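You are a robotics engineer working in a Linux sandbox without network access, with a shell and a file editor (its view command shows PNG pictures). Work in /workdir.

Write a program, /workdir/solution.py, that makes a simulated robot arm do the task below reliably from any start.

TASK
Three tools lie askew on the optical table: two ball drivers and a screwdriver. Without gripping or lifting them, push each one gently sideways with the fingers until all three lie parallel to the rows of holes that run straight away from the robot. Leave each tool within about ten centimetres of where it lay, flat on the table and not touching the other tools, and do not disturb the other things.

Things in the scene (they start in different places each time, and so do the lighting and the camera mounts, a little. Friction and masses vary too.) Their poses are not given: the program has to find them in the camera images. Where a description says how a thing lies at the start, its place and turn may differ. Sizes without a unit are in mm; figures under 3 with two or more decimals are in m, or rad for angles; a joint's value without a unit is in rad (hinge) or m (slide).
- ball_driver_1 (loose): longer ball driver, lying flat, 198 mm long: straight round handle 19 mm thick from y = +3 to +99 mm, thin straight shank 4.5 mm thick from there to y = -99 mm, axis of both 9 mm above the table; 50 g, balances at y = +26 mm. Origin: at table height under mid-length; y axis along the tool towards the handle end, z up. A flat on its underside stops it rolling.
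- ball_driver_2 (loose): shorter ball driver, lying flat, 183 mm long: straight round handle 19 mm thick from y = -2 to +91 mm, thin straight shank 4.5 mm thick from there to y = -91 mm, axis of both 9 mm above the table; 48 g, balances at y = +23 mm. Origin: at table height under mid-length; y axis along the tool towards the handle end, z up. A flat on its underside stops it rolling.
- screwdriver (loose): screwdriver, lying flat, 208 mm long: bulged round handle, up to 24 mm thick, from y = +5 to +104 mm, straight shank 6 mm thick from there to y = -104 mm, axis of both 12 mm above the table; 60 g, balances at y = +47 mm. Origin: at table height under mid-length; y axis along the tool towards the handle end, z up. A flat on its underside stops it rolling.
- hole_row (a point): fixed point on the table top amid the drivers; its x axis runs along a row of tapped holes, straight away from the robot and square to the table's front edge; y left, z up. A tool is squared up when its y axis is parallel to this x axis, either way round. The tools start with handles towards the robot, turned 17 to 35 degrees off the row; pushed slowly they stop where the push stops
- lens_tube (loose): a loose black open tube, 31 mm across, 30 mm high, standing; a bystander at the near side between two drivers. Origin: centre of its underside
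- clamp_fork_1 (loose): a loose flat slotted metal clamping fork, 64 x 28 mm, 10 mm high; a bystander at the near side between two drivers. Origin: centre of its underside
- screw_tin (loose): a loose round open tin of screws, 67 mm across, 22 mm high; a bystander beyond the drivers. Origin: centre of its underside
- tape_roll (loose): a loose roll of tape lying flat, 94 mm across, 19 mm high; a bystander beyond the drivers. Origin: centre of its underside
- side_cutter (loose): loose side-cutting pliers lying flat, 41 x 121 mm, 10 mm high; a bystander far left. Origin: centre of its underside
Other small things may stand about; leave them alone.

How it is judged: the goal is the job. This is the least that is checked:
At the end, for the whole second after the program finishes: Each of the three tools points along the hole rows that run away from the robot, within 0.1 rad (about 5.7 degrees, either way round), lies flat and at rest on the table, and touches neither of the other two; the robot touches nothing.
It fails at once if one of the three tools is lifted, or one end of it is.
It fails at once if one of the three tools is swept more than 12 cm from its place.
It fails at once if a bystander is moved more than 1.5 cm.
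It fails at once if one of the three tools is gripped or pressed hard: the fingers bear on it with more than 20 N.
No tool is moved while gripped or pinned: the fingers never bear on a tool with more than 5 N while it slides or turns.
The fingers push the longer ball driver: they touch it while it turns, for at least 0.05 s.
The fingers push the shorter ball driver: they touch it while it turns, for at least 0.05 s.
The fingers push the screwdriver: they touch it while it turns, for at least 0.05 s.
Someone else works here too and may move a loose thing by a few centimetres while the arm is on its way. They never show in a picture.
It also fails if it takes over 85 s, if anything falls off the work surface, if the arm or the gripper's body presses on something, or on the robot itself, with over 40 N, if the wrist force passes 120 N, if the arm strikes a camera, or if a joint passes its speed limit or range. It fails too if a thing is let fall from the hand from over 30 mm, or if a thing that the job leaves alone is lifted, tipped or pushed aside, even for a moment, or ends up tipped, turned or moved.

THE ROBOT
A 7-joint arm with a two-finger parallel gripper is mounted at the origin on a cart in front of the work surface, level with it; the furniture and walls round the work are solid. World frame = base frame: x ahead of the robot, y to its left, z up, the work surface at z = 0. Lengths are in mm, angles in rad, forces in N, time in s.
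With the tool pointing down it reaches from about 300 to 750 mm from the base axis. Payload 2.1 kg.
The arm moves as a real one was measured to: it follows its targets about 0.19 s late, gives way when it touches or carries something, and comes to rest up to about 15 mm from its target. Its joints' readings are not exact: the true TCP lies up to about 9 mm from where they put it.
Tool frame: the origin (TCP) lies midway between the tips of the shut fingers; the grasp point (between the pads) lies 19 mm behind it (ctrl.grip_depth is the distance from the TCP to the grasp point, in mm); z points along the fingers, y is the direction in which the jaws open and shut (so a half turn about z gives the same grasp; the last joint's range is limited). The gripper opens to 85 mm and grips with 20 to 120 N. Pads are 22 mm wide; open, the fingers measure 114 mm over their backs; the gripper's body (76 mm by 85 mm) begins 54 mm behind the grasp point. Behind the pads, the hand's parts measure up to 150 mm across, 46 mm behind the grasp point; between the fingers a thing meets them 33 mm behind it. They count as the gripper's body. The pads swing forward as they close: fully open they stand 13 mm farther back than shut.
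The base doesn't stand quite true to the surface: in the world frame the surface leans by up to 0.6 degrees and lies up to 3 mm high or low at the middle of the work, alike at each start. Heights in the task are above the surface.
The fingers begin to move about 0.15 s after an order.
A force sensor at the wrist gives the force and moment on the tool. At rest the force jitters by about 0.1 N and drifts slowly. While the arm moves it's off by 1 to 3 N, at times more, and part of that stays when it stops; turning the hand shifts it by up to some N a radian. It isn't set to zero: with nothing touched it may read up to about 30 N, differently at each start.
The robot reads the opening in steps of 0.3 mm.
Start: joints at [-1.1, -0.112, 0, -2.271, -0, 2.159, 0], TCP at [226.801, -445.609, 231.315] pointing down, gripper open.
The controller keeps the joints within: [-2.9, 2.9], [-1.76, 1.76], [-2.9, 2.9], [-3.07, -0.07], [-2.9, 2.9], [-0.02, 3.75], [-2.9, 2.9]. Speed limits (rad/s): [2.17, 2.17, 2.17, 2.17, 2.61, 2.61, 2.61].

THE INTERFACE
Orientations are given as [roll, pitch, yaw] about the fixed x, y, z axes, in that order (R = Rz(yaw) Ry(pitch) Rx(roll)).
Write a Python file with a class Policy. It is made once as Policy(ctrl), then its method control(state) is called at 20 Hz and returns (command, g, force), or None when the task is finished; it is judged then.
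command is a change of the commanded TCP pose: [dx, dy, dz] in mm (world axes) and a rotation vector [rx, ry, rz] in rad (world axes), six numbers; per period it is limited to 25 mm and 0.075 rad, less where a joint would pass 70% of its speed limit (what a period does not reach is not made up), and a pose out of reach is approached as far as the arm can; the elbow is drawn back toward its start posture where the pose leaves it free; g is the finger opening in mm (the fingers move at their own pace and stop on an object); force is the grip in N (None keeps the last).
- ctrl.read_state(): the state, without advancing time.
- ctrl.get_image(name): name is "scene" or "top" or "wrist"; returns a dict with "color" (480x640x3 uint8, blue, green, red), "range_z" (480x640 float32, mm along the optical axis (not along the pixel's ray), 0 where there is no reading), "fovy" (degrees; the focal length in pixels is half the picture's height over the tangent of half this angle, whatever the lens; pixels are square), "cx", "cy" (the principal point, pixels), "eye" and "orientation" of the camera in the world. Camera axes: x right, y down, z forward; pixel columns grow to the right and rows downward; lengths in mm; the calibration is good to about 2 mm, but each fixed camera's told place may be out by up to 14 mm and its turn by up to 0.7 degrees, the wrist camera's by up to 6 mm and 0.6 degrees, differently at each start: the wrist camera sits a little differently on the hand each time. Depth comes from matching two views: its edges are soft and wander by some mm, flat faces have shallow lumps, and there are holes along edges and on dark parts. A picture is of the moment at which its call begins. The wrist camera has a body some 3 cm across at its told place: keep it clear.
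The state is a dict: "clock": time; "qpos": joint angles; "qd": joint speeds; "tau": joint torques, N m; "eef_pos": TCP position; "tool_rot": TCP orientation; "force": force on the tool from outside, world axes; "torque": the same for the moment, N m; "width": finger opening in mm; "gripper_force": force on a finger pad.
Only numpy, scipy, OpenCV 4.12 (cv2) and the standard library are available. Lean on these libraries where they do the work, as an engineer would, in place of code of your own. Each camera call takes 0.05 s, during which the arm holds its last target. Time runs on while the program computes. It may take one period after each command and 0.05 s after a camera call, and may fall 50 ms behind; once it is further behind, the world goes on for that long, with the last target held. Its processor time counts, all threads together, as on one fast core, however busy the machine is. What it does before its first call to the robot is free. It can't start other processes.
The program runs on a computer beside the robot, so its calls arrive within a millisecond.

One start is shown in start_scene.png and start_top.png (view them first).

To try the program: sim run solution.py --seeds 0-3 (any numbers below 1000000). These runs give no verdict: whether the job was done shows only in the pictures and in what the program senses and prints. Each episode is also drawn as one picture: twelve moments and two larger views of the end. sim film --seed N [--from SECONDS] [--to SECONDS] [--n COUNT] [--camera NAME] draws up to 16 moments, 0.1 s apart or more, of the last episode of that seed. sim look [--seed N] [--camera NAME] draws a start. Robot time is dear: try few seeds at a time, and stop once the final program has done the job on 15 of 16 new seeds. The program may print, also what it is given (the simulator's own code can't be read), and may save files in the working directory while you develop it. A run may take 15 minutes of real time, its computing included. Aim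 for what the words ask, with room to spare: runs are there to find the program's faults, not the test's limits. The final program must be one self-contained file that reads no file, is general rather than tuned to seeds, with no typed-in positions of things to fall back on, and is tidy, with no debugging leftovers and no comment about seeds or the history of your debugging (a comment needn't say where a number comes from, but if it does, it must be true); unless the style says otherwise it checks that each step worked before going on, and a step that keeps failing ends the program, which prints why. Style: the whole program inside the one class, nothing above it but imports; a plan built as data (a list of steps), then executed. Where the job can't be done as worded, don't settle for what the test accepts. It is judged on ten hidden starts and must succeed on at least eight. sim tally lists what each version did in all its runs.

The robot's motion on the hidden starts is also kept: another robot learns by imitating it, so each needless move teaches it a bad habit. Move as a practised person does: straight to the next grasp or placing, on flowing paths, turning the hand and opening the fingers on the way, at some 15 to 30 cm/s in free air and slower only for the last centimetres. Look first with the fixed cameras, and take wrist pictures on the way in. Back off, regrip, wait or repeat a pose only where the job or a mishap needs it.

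View /workdir/start_scene.png

View /workdir/start_top.png

```bash
cd /workdir; ls -la; sim --help; sim run --help; sim look --help; sim film --help; nproc; python3 -V
```

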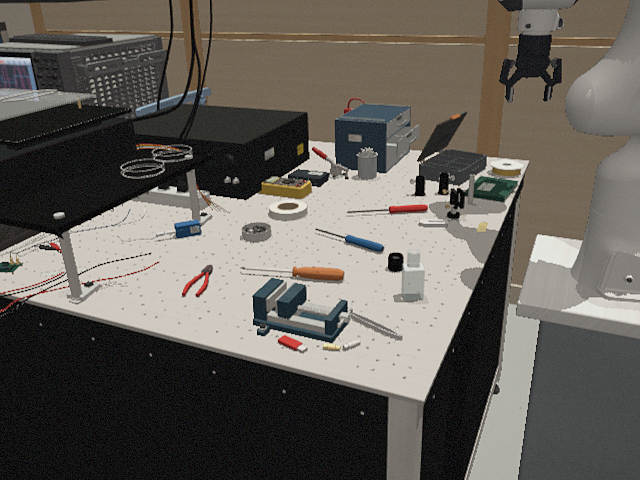

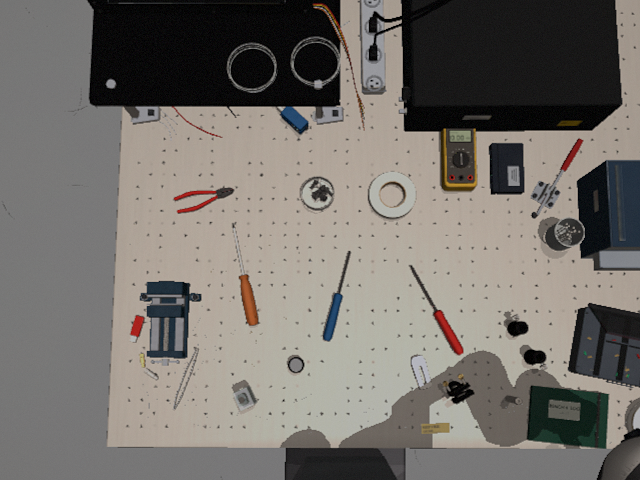

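```text
total 1024
drwxr-xr-x  3 agent agent   4096 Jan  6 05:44 .
drwxr-xr-x 23 root  root    4096 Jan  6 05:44 ..
drwxr-xr-x  2 agent agent   4096 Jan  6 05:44 pics
-rw-r--r--  1 agent agent 584827 Jan  1  1970 start_scene.png
-rw-r--r--  1 agent agent 447917 Jan  1  1970 start_top.png
usage: sim [-h] {run,look,film,tally} ...

positional arguments:
  {run,look,film,tally}

options:
  -h, --help            show this help message and exit
usage: sim run [-h] [--seeds SEEDS] [--film] program

positional arguments:
  program

options:
  -h, --help     show this help message and exit
  --seeds SEEDS
  --film
usage: sim look [-h] [--seed SEED] [--camera CAMERA]

options:
  -h, --help       show this help message and exit
  --seed SEED
  --camera CAMERA
usage: sim film [-h] [--seed SEED] [--from START] [--to STOP] [--n N]
                [--camera CAMERA]

options:
  -h, --help       show this help message and exit
  --seed SEED
  --from START
  --to STOP
  --n N
  --camera CAMERA
4
Python 3.13.15
```

```bash
cd /workdir; ls pics; for s in 1 2 3 4 5 6; do sim look --seed $s --camera top; done; sim look --seed 1 --camera wrist; sim tally; ls pics; python3 -c "import cv2,scipy,numpy;print(cv2.__version__,scipy.__version__,numpy.__version__)"; python3 -c "import matplotlib"
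```

```text
picture: /workdir/pics/look_1.png
picture: /workdir/pics/look_2.png
picture: /workdir/pics/look_3.png
picture: /workdir/pics/look_4.png
picture: /workdir/pics/look_5.png
picture: /workdir/pics/look_6.png
picture: /workdir/pics/look_7.png
no runs yet
look_1.png
look_2.png
look_3.png
look_4.png
look_5.png
look_6.png
look_7.png
4.12.0 1.16.1 2.3.5
Traceback (most recent call last):
  File "<string>", line 1, in <module>
    import matplotlib
ModuleNotFoundError: No module named 'matplotlib'
```

```bash
cd /workdir; python3 -c "
import cv2,numpy as np
I=[cv2.imread(f'pics/look_{i}.png') for i in range(1,7)]
print(I[0].shape)
cv2.imwrite('m.png',np.vstack([np.hstack(I[0:2]),np.hstack(I[2:4]),np.hstack(I[4:6])]))"
```

View /workdir/m.png

View /workdir/pics/look_7.png

```text
(480, 640, 3)
```

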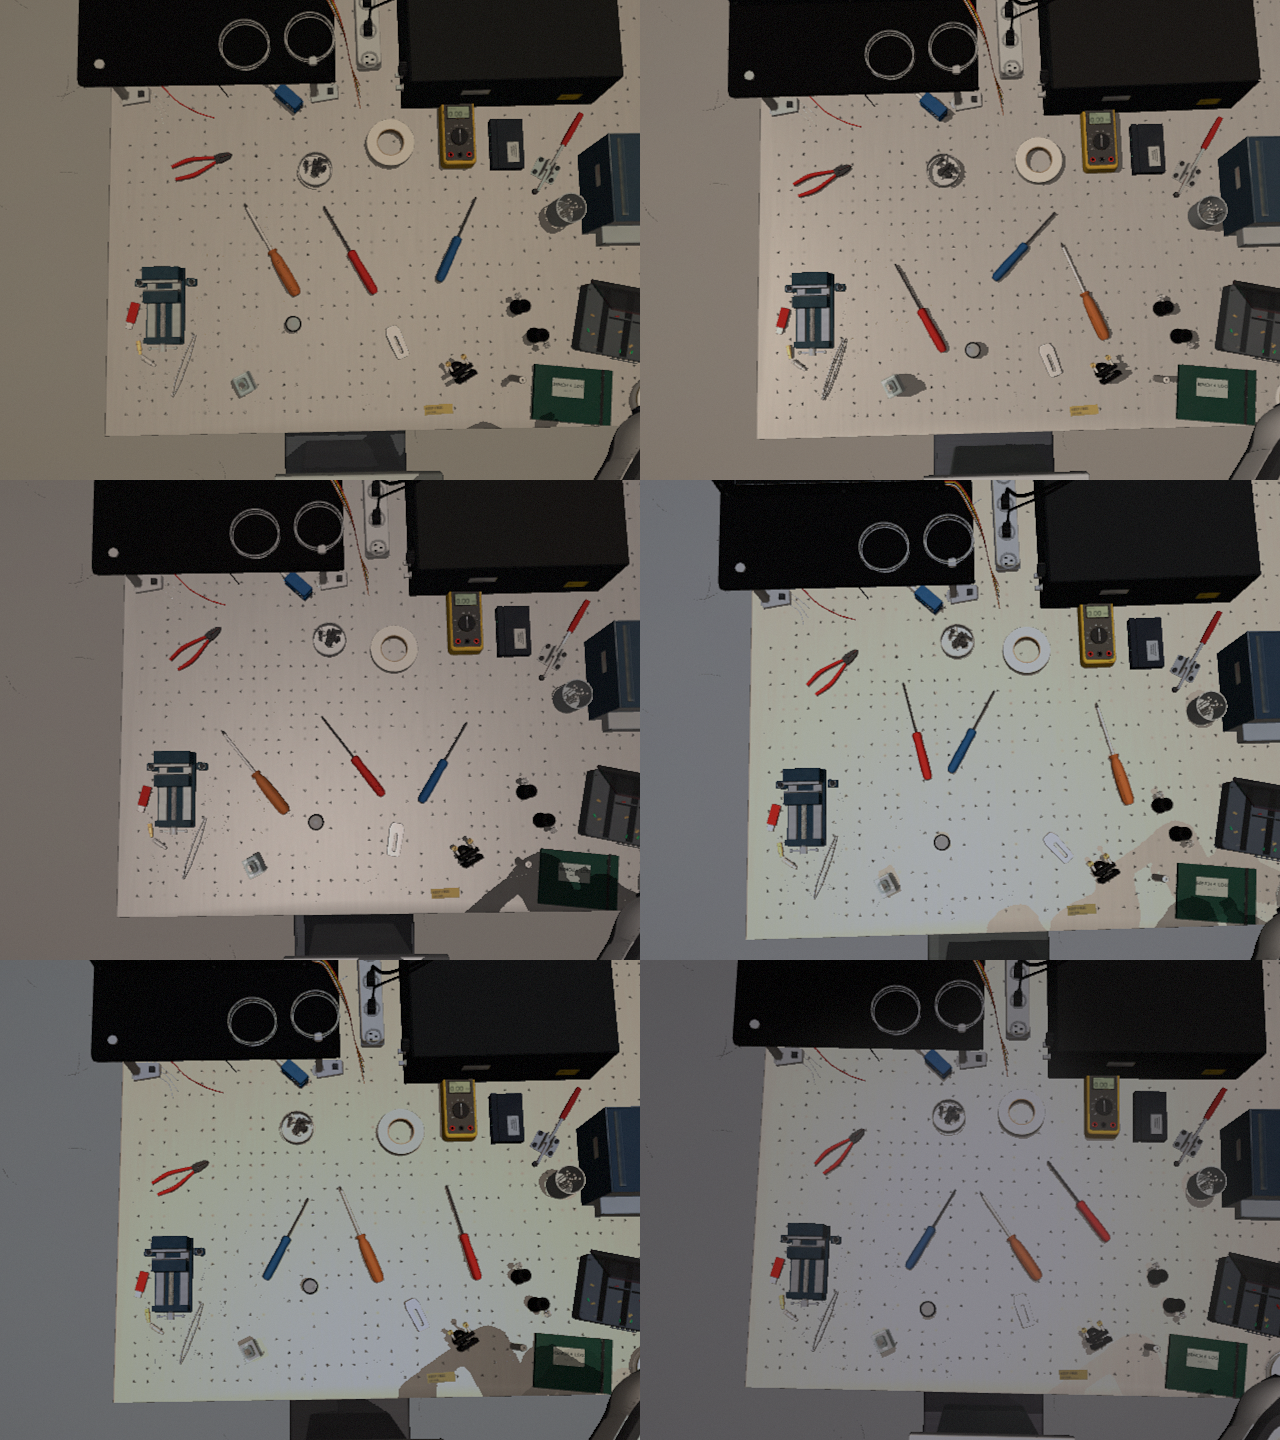

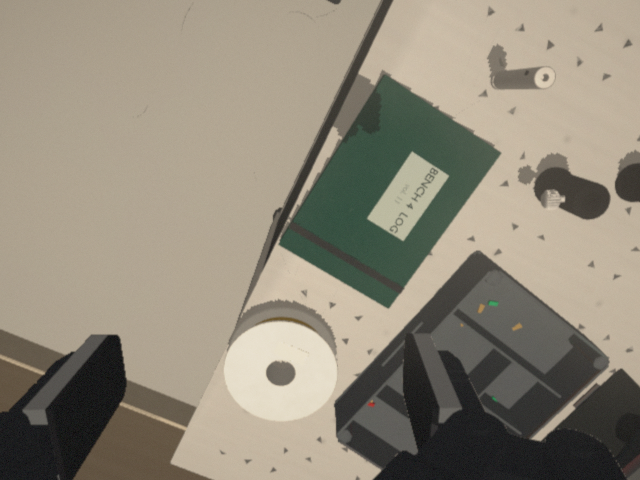

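```bash
cd /workdir; mkdir -p data; cat > probe0.py <<'E'
import numpy as np, pickle, os
class Policy:
    def __init__(s, ctrl):
        s.c=ctrl
    def control(s, st):
        d={n:s.c.get_image(n) for n in ("top","scene","wrist")}
        d['st']=st
        k=len([f for f in os.listdir('data') if f.startswith('s')])
        pickle.dump(d,open(f'data/s{int(abs(d["top"]["eye"][0])*1000)}.pk','wb'))
        for n in ("top","scene","wrist"): print(n,{a:np.round(b,3) for a,b in d[n].items() if a not in('color','range_z')})
        print(st, s.c.grip_depth, [a for a in dir(s.c) if a[0]!='_'])
        return None
E
sim run probe0.py --seeds 1-4; ls data; sim tally
```

```text
seed 1: ran (1.45 s)
  peaks (forces smoothed over 0.04 s; joint_speed as a share of its limit): {'wrist_N': 0.06, 'joint_speed': 0.0}
  printed:
    top {'fovy': np.float64(38.434), 'cx': np.float64(326.097), 'cy': np.float64(260.252), 'eye': array([ 390.616,   74.79 , 1331.347]), 'orientation': array([-3.024e+00, -1.000e-03, -1.590e+00])}
    scene {'fovy': np.float64(44.041), 'cx': np.float64(324.29), 'cy': np.float64(233.065), 'eye': array([  96.63 , 1121.936,  539.331]), 'orientation': array([-1.992,  0.011, -2.698])}
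    wrist {'fovy': np.float64(53.026), 'cx': np.float64(322.249), 'cy': np.float64(234.93), 'eye': array([ 203.505, -368.381,  372.344]), 'orientation': array([ 2.831, -0.   ,  0.472])}
    {'clock': 0.0, 'qpos': array([-1.09999559e+00, -1.11432869e-01,  4.88002159e-06, -2.27404308e+00,
            7.19020839e-06,  2.15914483e+00, -1.09449264e-05]), 'qd': array([-0.0025564 , -0.00032538,  0.00359274,  0.00272413,  0.00181913,
            0.00173967,  0.0015855 ]), 'tau': array([ -0.11217657, -26.57521087,  -0.23272165,  22.82158317,
             0.57702478,   2.55748342,   0.08059336]), 'eef_pos': array([ 226.16526337, -444.34740816,  229.75920389]), 'tool_rot': array([-3.14158719,  0.00346539, -1.09998379]), 'force': array([ 0.81450229, -5.88016526, -2.57817267]), 'torque': array([ 0.01372734, -0.00508459, -0.00068671]), 'gripper_force': 0.0, 'width': 85.412} 18.700000000000003 ['MotionError', 'get_image', 'grip_depth', 'read_state']
seed 2: ran (1.45 s)
  peaks (forces smoothed over 0.04 s; joint_speed as a share of its limit): {'wrist_N': 0.06, 'joint_speed': 0.0}
  printed:
    top {'fovy': np.float64(38.434), 'cx': np.float64(326.097), 'cy': np.float64(260.252), 'eye': array([ 383.684,   63.506, 1369.135]), 'orientation': array([-3.001,  0.007, -1.601])}
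    scene {'fovy': np.float64(44.041), 'cx': np.float64(324.29), 'cy': np.float64(233.065), 'eye': array([  69.737, 1107.37 ,  544.855]), 'orientation': array([-1.998,  0.004, -2.708])}
    wrist {'fovy': np.float64(53.026), 'cx': np.float64(322.249), 'cy': np.float64(234.93), 'eye': array([ 203.506, -368.381,  372.345]), 'orientation': array([ 2.831, -0.   ,  0.472])}
    {'clock': 0.0, 'qpos': array([-1.09996069e+00, -1.11431981e-01,  2.15558319e-05, -2.27401969e+00,
           -2.10187824e-05,  2.15916563e+00,  6.33450277e-06]), 'qd': array([ 0.00209996,  0.00093234,  0.00207834, -0.00230102,  0.00142999,
            0.00013124,  0.00061108]), 'tau': array([ -0.11281434, -26.57905127,  -0.23897491,  22.816557  ,
             0.574444  ,   2.55616045,   0.07613326]), 'eef_pos': array([ 226.19046009, -444.3522246 ,  229.7711386 ]), 'tool_rot': array([ 3.14157279,  0.00342208, -1.09993395]), 'force': array([-0.24497229, -2.08341018, -8.61392639]), 'torque': array([ 0.06494917, -0.12117895,  0.0261252 ]), 'gripper_force': 0.0, 'width': 85.412} 18.700000000000003 ['MotionError', 'get_image', 'grip_depth', 'read_state']
seed 3: ran (1.45 s)
  peaks (forces smoothed over 0.04 s; joint_speed as a share of its limit): {'wrist_N': 0.06, 'joint_speed': 0.0}
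  printed:
    top {'fovy': np.float64(38.434), 'cx': np.float64(326.097), 'cy': np.float64(260.252), 'eye': array([ 398.042,   63.566, 1362.446]), 'orientation': array([-3.017e+00, -2.000e-03, -1.583e+00])}
    scene {'fovy': np.float64(44.041), 'cx': np.float64(324.29), 'cy': np.float64(233.065), 'eye': array([  81.865, 1120.862,  549.744]), 'orientation': array([-1.982, -0.016, -2.696])}
    wrist {'fovy': np.float64(53.026), 'cx': np.float64(322.249), 'cy': np.float64(234.93), 'eye': array([ 203.506, -368.38 ,  372.344]), 'orientation': array([ 2.831, -0.   ,  0.472])}
    {'clock': 0.0, 'qpos': array([-1.09998584e+00, -1.11436647e-01, -4.34085323e-06, -2.27402264e+00,
            4.20864823e-05,  2.15913117e+00,  1.45103241e-05]), 'qd': array([ 4.54508976e-04,  1.55448138e-03, -4.32840605e-04, -1.56706745e-03,
           -9.72273116e-05, -2.57110074e-03,  2.00000352e-04]), 'tau': array([ -0.10856652, -26.57726458,  -0.23679051,  22.81273598,
             0.57433522,   2.55858892,   0.08146658]), 'eef_pos': array([ 226.17374657, -444.34900776,  229.76913422]), 'tool_rot': array([-3.14155729,  0.00345483, -1.10002802]), 'force': array([2.87478748, 0.12059905, 0.52660324]), 'torque': array([-0.00481391, -0.04138591,  0.01775938]), 'gripper_force': 0.0, 'width': 85.412} 18.700000000000003 ['MotionError', 'get_image', 'grip_depth', 'read_state']
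seed 4: ran (1.45 s)
  peaks (forces smoothed over 0.04 s; joint_speed as a share of its limit): {'wrist_N': 0.06, 'joint_speed': 0.0}
  printed:
    top {'fovy': np.float64(38.434), 'cx': np.float64(326.097), 'cy': np.float64(260.252), 'eye': array([ 394.486,   71.823, 1324.475]), 'orientation': array([-2.998, -0.005, -1.609])}
    scene {'fovy': np.float64(44.041), 'cx': np.float64(324.29), 'cy': np.float64(233.065), 'eye': array([  87.393, 1129.279,  568.078]), 'orientation': array([-1.999, -0.007, -2.705])}
    wrist {'fovy': np.float64(53.026), 'cx': np.float64(322.249), 'cy': np.float64(234.93), 'eye': array([ 203.504, -368.381,  372.344]), 'orientation': array([ 2.831, -0.   ,  0.472])}
    {'clock': 0.0, 'qpos': array([-1.09998948e+00, -1.11431777e-01,  1.42342202e-05, -2.27400185e+00,
            1.25987680e-05,  2.15912940e+00, -4.17548004e-05]), 'qd': array([-0.0007765 , -0.00159038, -0.00125794,  0.00074054,  0.00111177,
           -0.00128454,  0.00019183]), 'tau': array([ -0.11131285, -26.58243737,  -0.23831947,  22.81732429,
             0.57243189,   2.56166855,   0.07511969]), 'eef_pos': array([ 226.17886318, -444.35523065,  229.77594436]), 'tool_rot': array([-3.14158364,  0.00344067, -1.09994058]), 'force': array([-7.30457609, -0.7311622 , -2.14042003]), 'torque': array([-0.02601541,  0.19346569,  0.06083212]), 'gripper_force': 0.0, 'width': 85.412} 18.700000000000003 ['MotionError', 'get_image', 'grip_depth', 'read_state']
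4 run
s383683.pk
s390615.pk
s394485.pk
s398041.pk
version 1, probe0.py: 4 runs, on seeds 1-4; peak wrist force 0 N, highest fall 0 mm, largest shift of a thing to be left alone 0 mm
The program as it stands hasn't run.
```

```bash
cd /workdir; cat > u.py <<'E'
import numpy as np, pickle, cv2, glob
from scipy.spatial.transform import Rotation as R
np.set_printoptions(precision=3,suppress=True,linewidth=160)
def cloud(im):
    f=240/np.tan(np.radians(im['fovy'])/2)
    v,u=np.mgrid[:480,:640]
    z=im['range_z']
    P=np.dstack([(u-im['cx'])/f*z,(v-im['cy'])/f*z,z])
    return P@R.from_euler('xyz',im['orientation']).as_matrix().T+im['eye']
E
cat > a.py <<'E'
from u import *
d=pickle.load(open('data/s394485.pk','rb'))
o=[]
for n in ('top','scene','wrist'):
    P=cloud(d[n]); h=cv2.applyColorMap(np.clip((P[...,2]+20)*2,0,255).astype('u1'),cv2.COLORMAP_TURBO); h[d[n]['range_z']==0]=0
    o.append(np.hstack([d[n]['color'],h]))
cv2.imwrite('m.png',np.vstack(o))
st=d['st'];Rt=R.from_euler('xyz',st['tool_rot'])
print(Rt.inv().apply(d['wrist']['eye']-st['eef_pos']), (Rt.inv()*R.from_euler('xyz',d['wrist']['orientation'])).as_matrix())
P=cloud(d['top'])
for nm,(u,v) in dict(red=(282,280),blue=(322,270),orange=(480,300),post=(521,323),post2=(540,353),mount=(464,388),bottle=(247,404),vise=(165,320),cup=(570,228),tape=(386,150),t1=(200,250),t2=(400,250),t3=(400,400),t4=(560,280),shelf=(250,90),box=(450,80),blue_box=(620,200)).items():
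    w=P[v-5:v+6,u-5:u+6][d['top']['range_z'][v-5:v+6,u-5:u+6]>0]
    print(nm,np.median(w,0),w[:,2].max(),w[:,2].std(),len(w))
E
python3 a.py
```

View /workdir/m.png

```text
[ -78.483  -14.259 -142.299] [[-0.001  0.951  0.309]
 [-1.    -0.001 -0.   ]
 [-0.    -0.309  0.951]]
red [549.346 144.673   0.496] 10.668890954915923 5.153124296357694 121
blue [566.752  66.901  -1.086] 8.006875092366272 5.77495104018417 121
orange [ 496.004 -233.424    8.914] 19.78723557180456 6.18261492313259 120
post [ 446.105 -303.59    18.911] 27.984382421511782 6.298928222747362 88
post2 [ 391.315 -335.797   25.901] 36.31061761925571 8.352648335408707 121
mount [ 332.57  -188.544   32.69 ] 43.9999575221359 9.292849928046937 115
bottle [322.108 209.326  51.52 ] 64.1292812728775 9.83308357524197 91
vise [478.634 363.867  37.807] 49.99352900251233 11.59830416550031 120
cup [ 626.53  -408.245   28.739] 50.37667039229109 9.36054013452323 66
tape [802.083 -69.133   0.323] 9.357179186937401 5.749468654487386 121
t1 [616.258 304.831 -11.852] -4.735621563027735 3.0568177851161535 121
t2 [602.38  -88.127 -13.888] -7.492849867687482 2.764431788235053 121
t3 [312.578 -72.63  -12.179] -5.421516730722942 2.9268966605684437 121
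t4 [ 531.216 -398.743  -14.649] -6.893382718291605 3.0445602443746878 120
shelf [875.305 184.707 158.963] 165.42227938519704 2.0645251391946937 84
box [ 882.721 -174.814  147.131] 154.54536105275474 2.53739248562072 121
blue_box [ 653.504 -463.284  137.72 ] 143.5128155809614 2.6658836067017693 119
```

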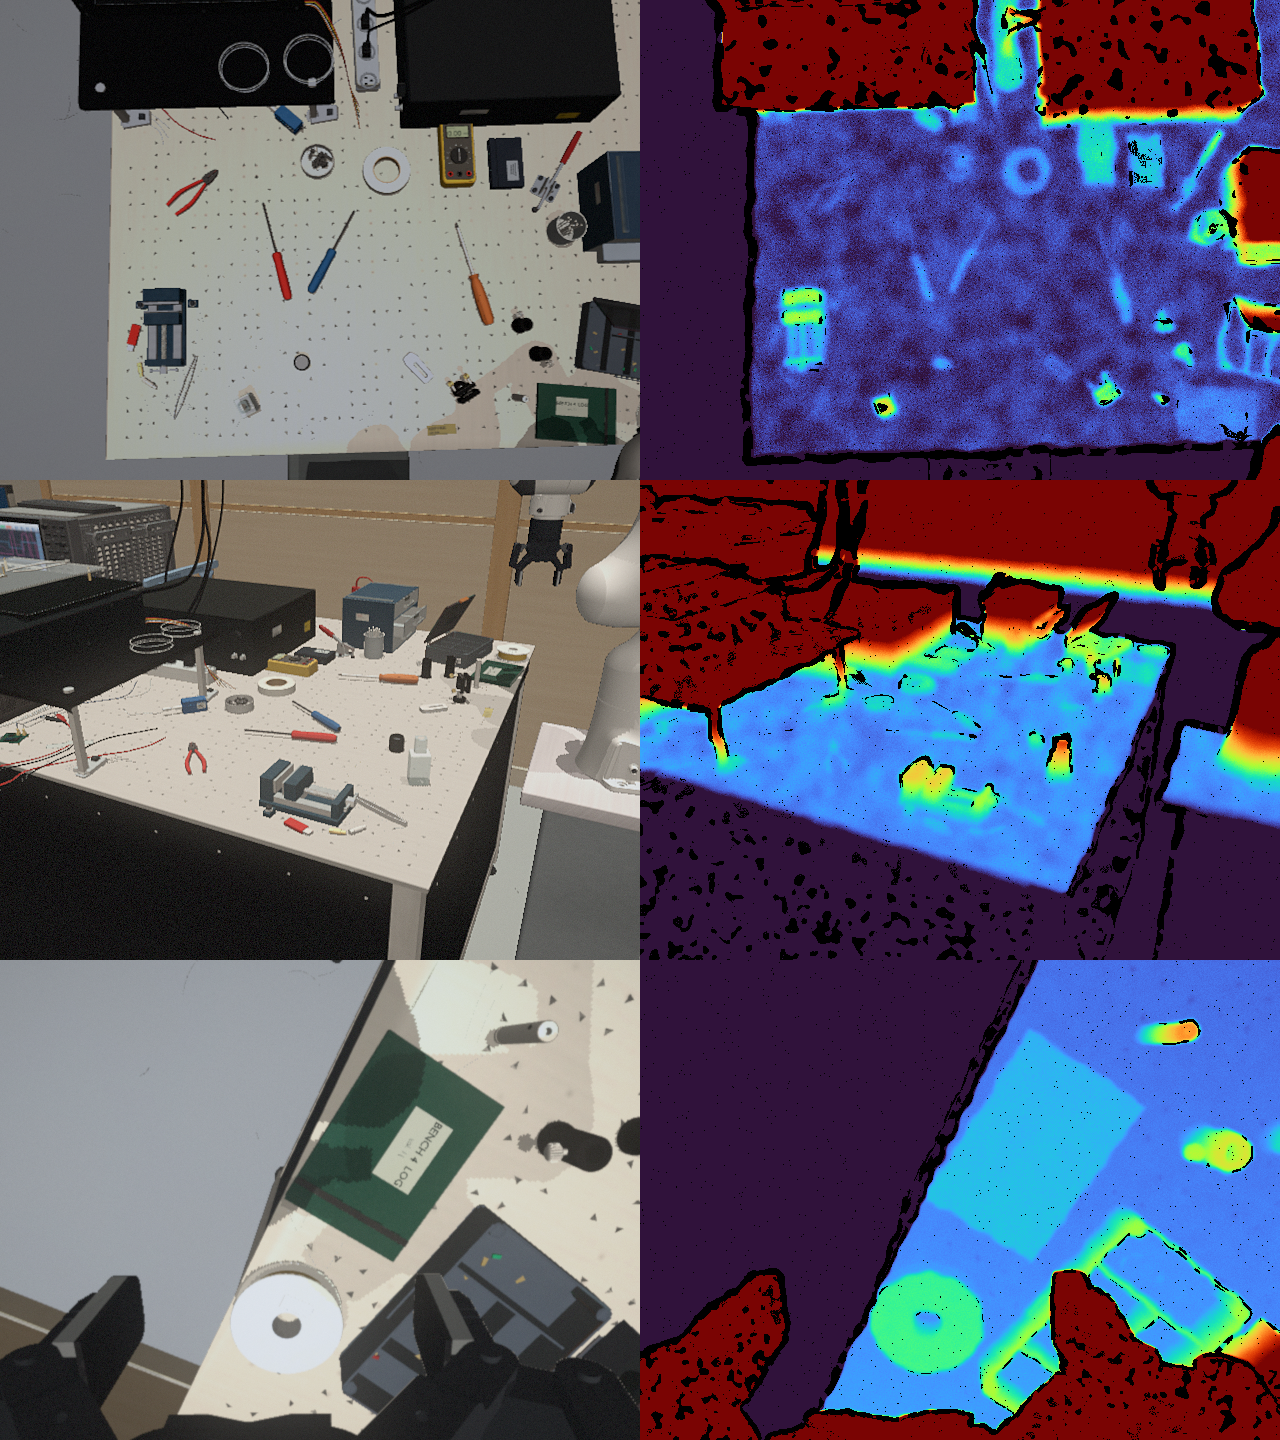

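```bash
cd /workdir; cat > probe1.py <<'E'
import numpy as np, pickle, cv2
from scipy.spatial.transform import Rotation as R
def rays(im,u,v):
    f=240/np.tan(np.radians(im['fovy'])/2)
    return np.stack([(u-im['cx'])/f,(v-im['cy'])/f,np.ones(len(u))],1)@R.from_euler('xyz',im['orientation']).as_matrix().T
def find(im):
    v,u=np.mgrid[200:400:4,200:480:4].reshape(2,-1)
    z0=np.median((rays(im,u,v)*im['range_z'][v,u][:,None]+im['eye'])[:,2])
    h,s,val=cv2.split(cv2.cvtColor(im['color'],cv2.COLOR_BGR2HSV)); out={}
    for n,m in dict(red=(h<6)|(h>170),orange=(h>=6)&(h<20),blue=(h>95)&(h<120)).items():
        k,l,S,_=cv2.connectedComponentsWithStats((m&(s>120)&(val>35)).astype('u1'))
        for i in range(1,k):
            if S[i,4]<150: continue
            v,u=np.nonzero(l==i); r=rays(im,u,v); P=(im['eye']+r*((z0+10-im['eye'][2])/r[:,2])[:,None])[:,:2]
            c=P.mean(0); w,V=np.linalg.eigh(np.cov(P.T)); a=V[:,1]*np.sign(V[0,1]); W,L=np.sqrt(12*w)
            if 80<L<110 and 14<W<28 and c[0]<700: out[n]=(c+a*48,a); print(n,c,np.degrees(np.arctan2(a[1],a[0])),L,W)
    return out
class Policy:
    def __init__(s, ctrl):
        s.c=ctrl; s.g=s.run(); s.log=[]; s.ims=[]; s.tag=''
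    def control(s, st):
        s.st=st
        r=next(s.g,None)
        if r is None: pickle.dump((s.log,s.ims),open(f'data/p1_{int(s.ims[0][2]["eye"][0]*10)}.pk','wb'))
        return r
    def snap(s,n='wrist'):
        st=s.c.read_state(); im=s.c.get_image(n); s.ims.append((s.tag,st,im)); return im
    def send(s,p,yaw):
        d=p-s.p; dy=yaw-s.yaw; s.p=p.copy(); s.yaw=yaw
        s.log.append((s.tag,s.st,p.copy(),yaw))
        return np.r_[d,0,0,dy],0,20
    def go(s,p,yaw,T,hold=0):
        p0,y0=s.p.copy(),s.yaw; n=int(T*20)
        for i in range(1,n+1+hold):
            t=min(1,i/n); k=t*t*(3-2*t); yield s.send(p0+k*(np.array(p)-p0),y0+k*(yaw-y0))
    def run(s):
        s.p=np.array([226.801,-445.609,231.315]); s.yaw=-1.1
        T=find(s.snap('top')); s.snap()
        for n in ('orange','blue'):
            o,a=T[n]; th=np.arctan2(a[1],a[0]); sg=np.sign(th); nn=np.array([-a[1],a[0]])*sg
            q=o+a*65+nn*32
            s.tag=n+' go'; yield from s.go([*q,100],th/2,2.8,14); s.snap(); s.snap('top');s.snap('scene')
            print(s.tag,s.st['eef_pos']-s.p)
            s.tag=n+' down'; yield from s.go([*q,30],th/2,.8,10); s.snap()
            print(s.tag,s.st['eef_pos']-s.p)
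            f0=s.st['force'][2]; s.tag=n+' touch'
            while s.st['force'][2]-f0<5 and s.p[2]>-30: yield s.send(s.p-[0,0,.8],s.yaw)
            zt=s.st['eef_pos'][2]; print('touch',s.st['eef_pos'],s.p); s.snap()
            s.tag=n+' up'
            for i in range(25): yield s.send(s.p+[0,0,.12*(zt+4-s.st['eef_pos'][2])],s.yaw)
            s.tag=n+' push'; d=-sg*np.array([-np.sin(th/2),np.cos(th/2)])
            for i in range(60):
                if i%8==0: s.snap()
                yield s.send(s.p+[*(d*(1.2 if i<46 else 0)),.12*(zt+4-s.st['eef_pos'][2])],s.yaw)
            s.tag=n+' lift'; yield from s.go(s.p+[*(-d*12),10],s.yaw,.5); yield from s.go(s.p+[0,0,80],s.yaw,.8,6); s.snap()
        find(s.snap('top'))
E
sim run probe1.py --seeds 4; ls pics data
```

```text
seed 4: ran (27.76 s, 0.11 s of it while the program computed)
  peaks (forces smoothed over 0.04 s; joint_speed as a share of its limit): {'wrist_N': 8.09, 'joint_speed': 0.18}
  printed:
    red [559.489157   145.28436804] 12.66207717557738 93.14719705052461 16.242596037717764
    orange [ 497.24179119 -238.67027173] 14.389720496224793 94.76613275743283 21.53611881650857
    blue [565.86383683  68.52660653] -30.289195924450276 91.57889233177227 15.862787217702033
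    orange go [-4.57176326  1.54887389 -3.16925568]
    orange down [-6.57859629  1.48428453 -3.2372227 ]
    touch [ 591.12299277 -177.71898002    7.10486343] [ 5.98744213e+02 -1.79591863e+02 -4.00000000e-01]
    blue go [-3.14457822 -3.64713008 -3.9132229 ]
    blue down [-7.01400537 -2.84831282 -2.73807354]
    touch [638.61768707 -18.67461696   7.40183576] [647.29860897 -16.0983182    4.4       ]
    orange [ 496.92456259 -236.63579622] -1.5003463527858345 94.29381033587985 21.72079094266963
seed 4 drawn, picture: /workdir/pics/film_5_4.png
1 run
data:
p1_3944.pk
s383683.pk
s390615.pk
s394485.pk
s398041.pk

pics:
film_5_4.png
look_1.png
look_2.png
look_3.png
look_4.png
look_5.png
look_6.png
look_7.png
```

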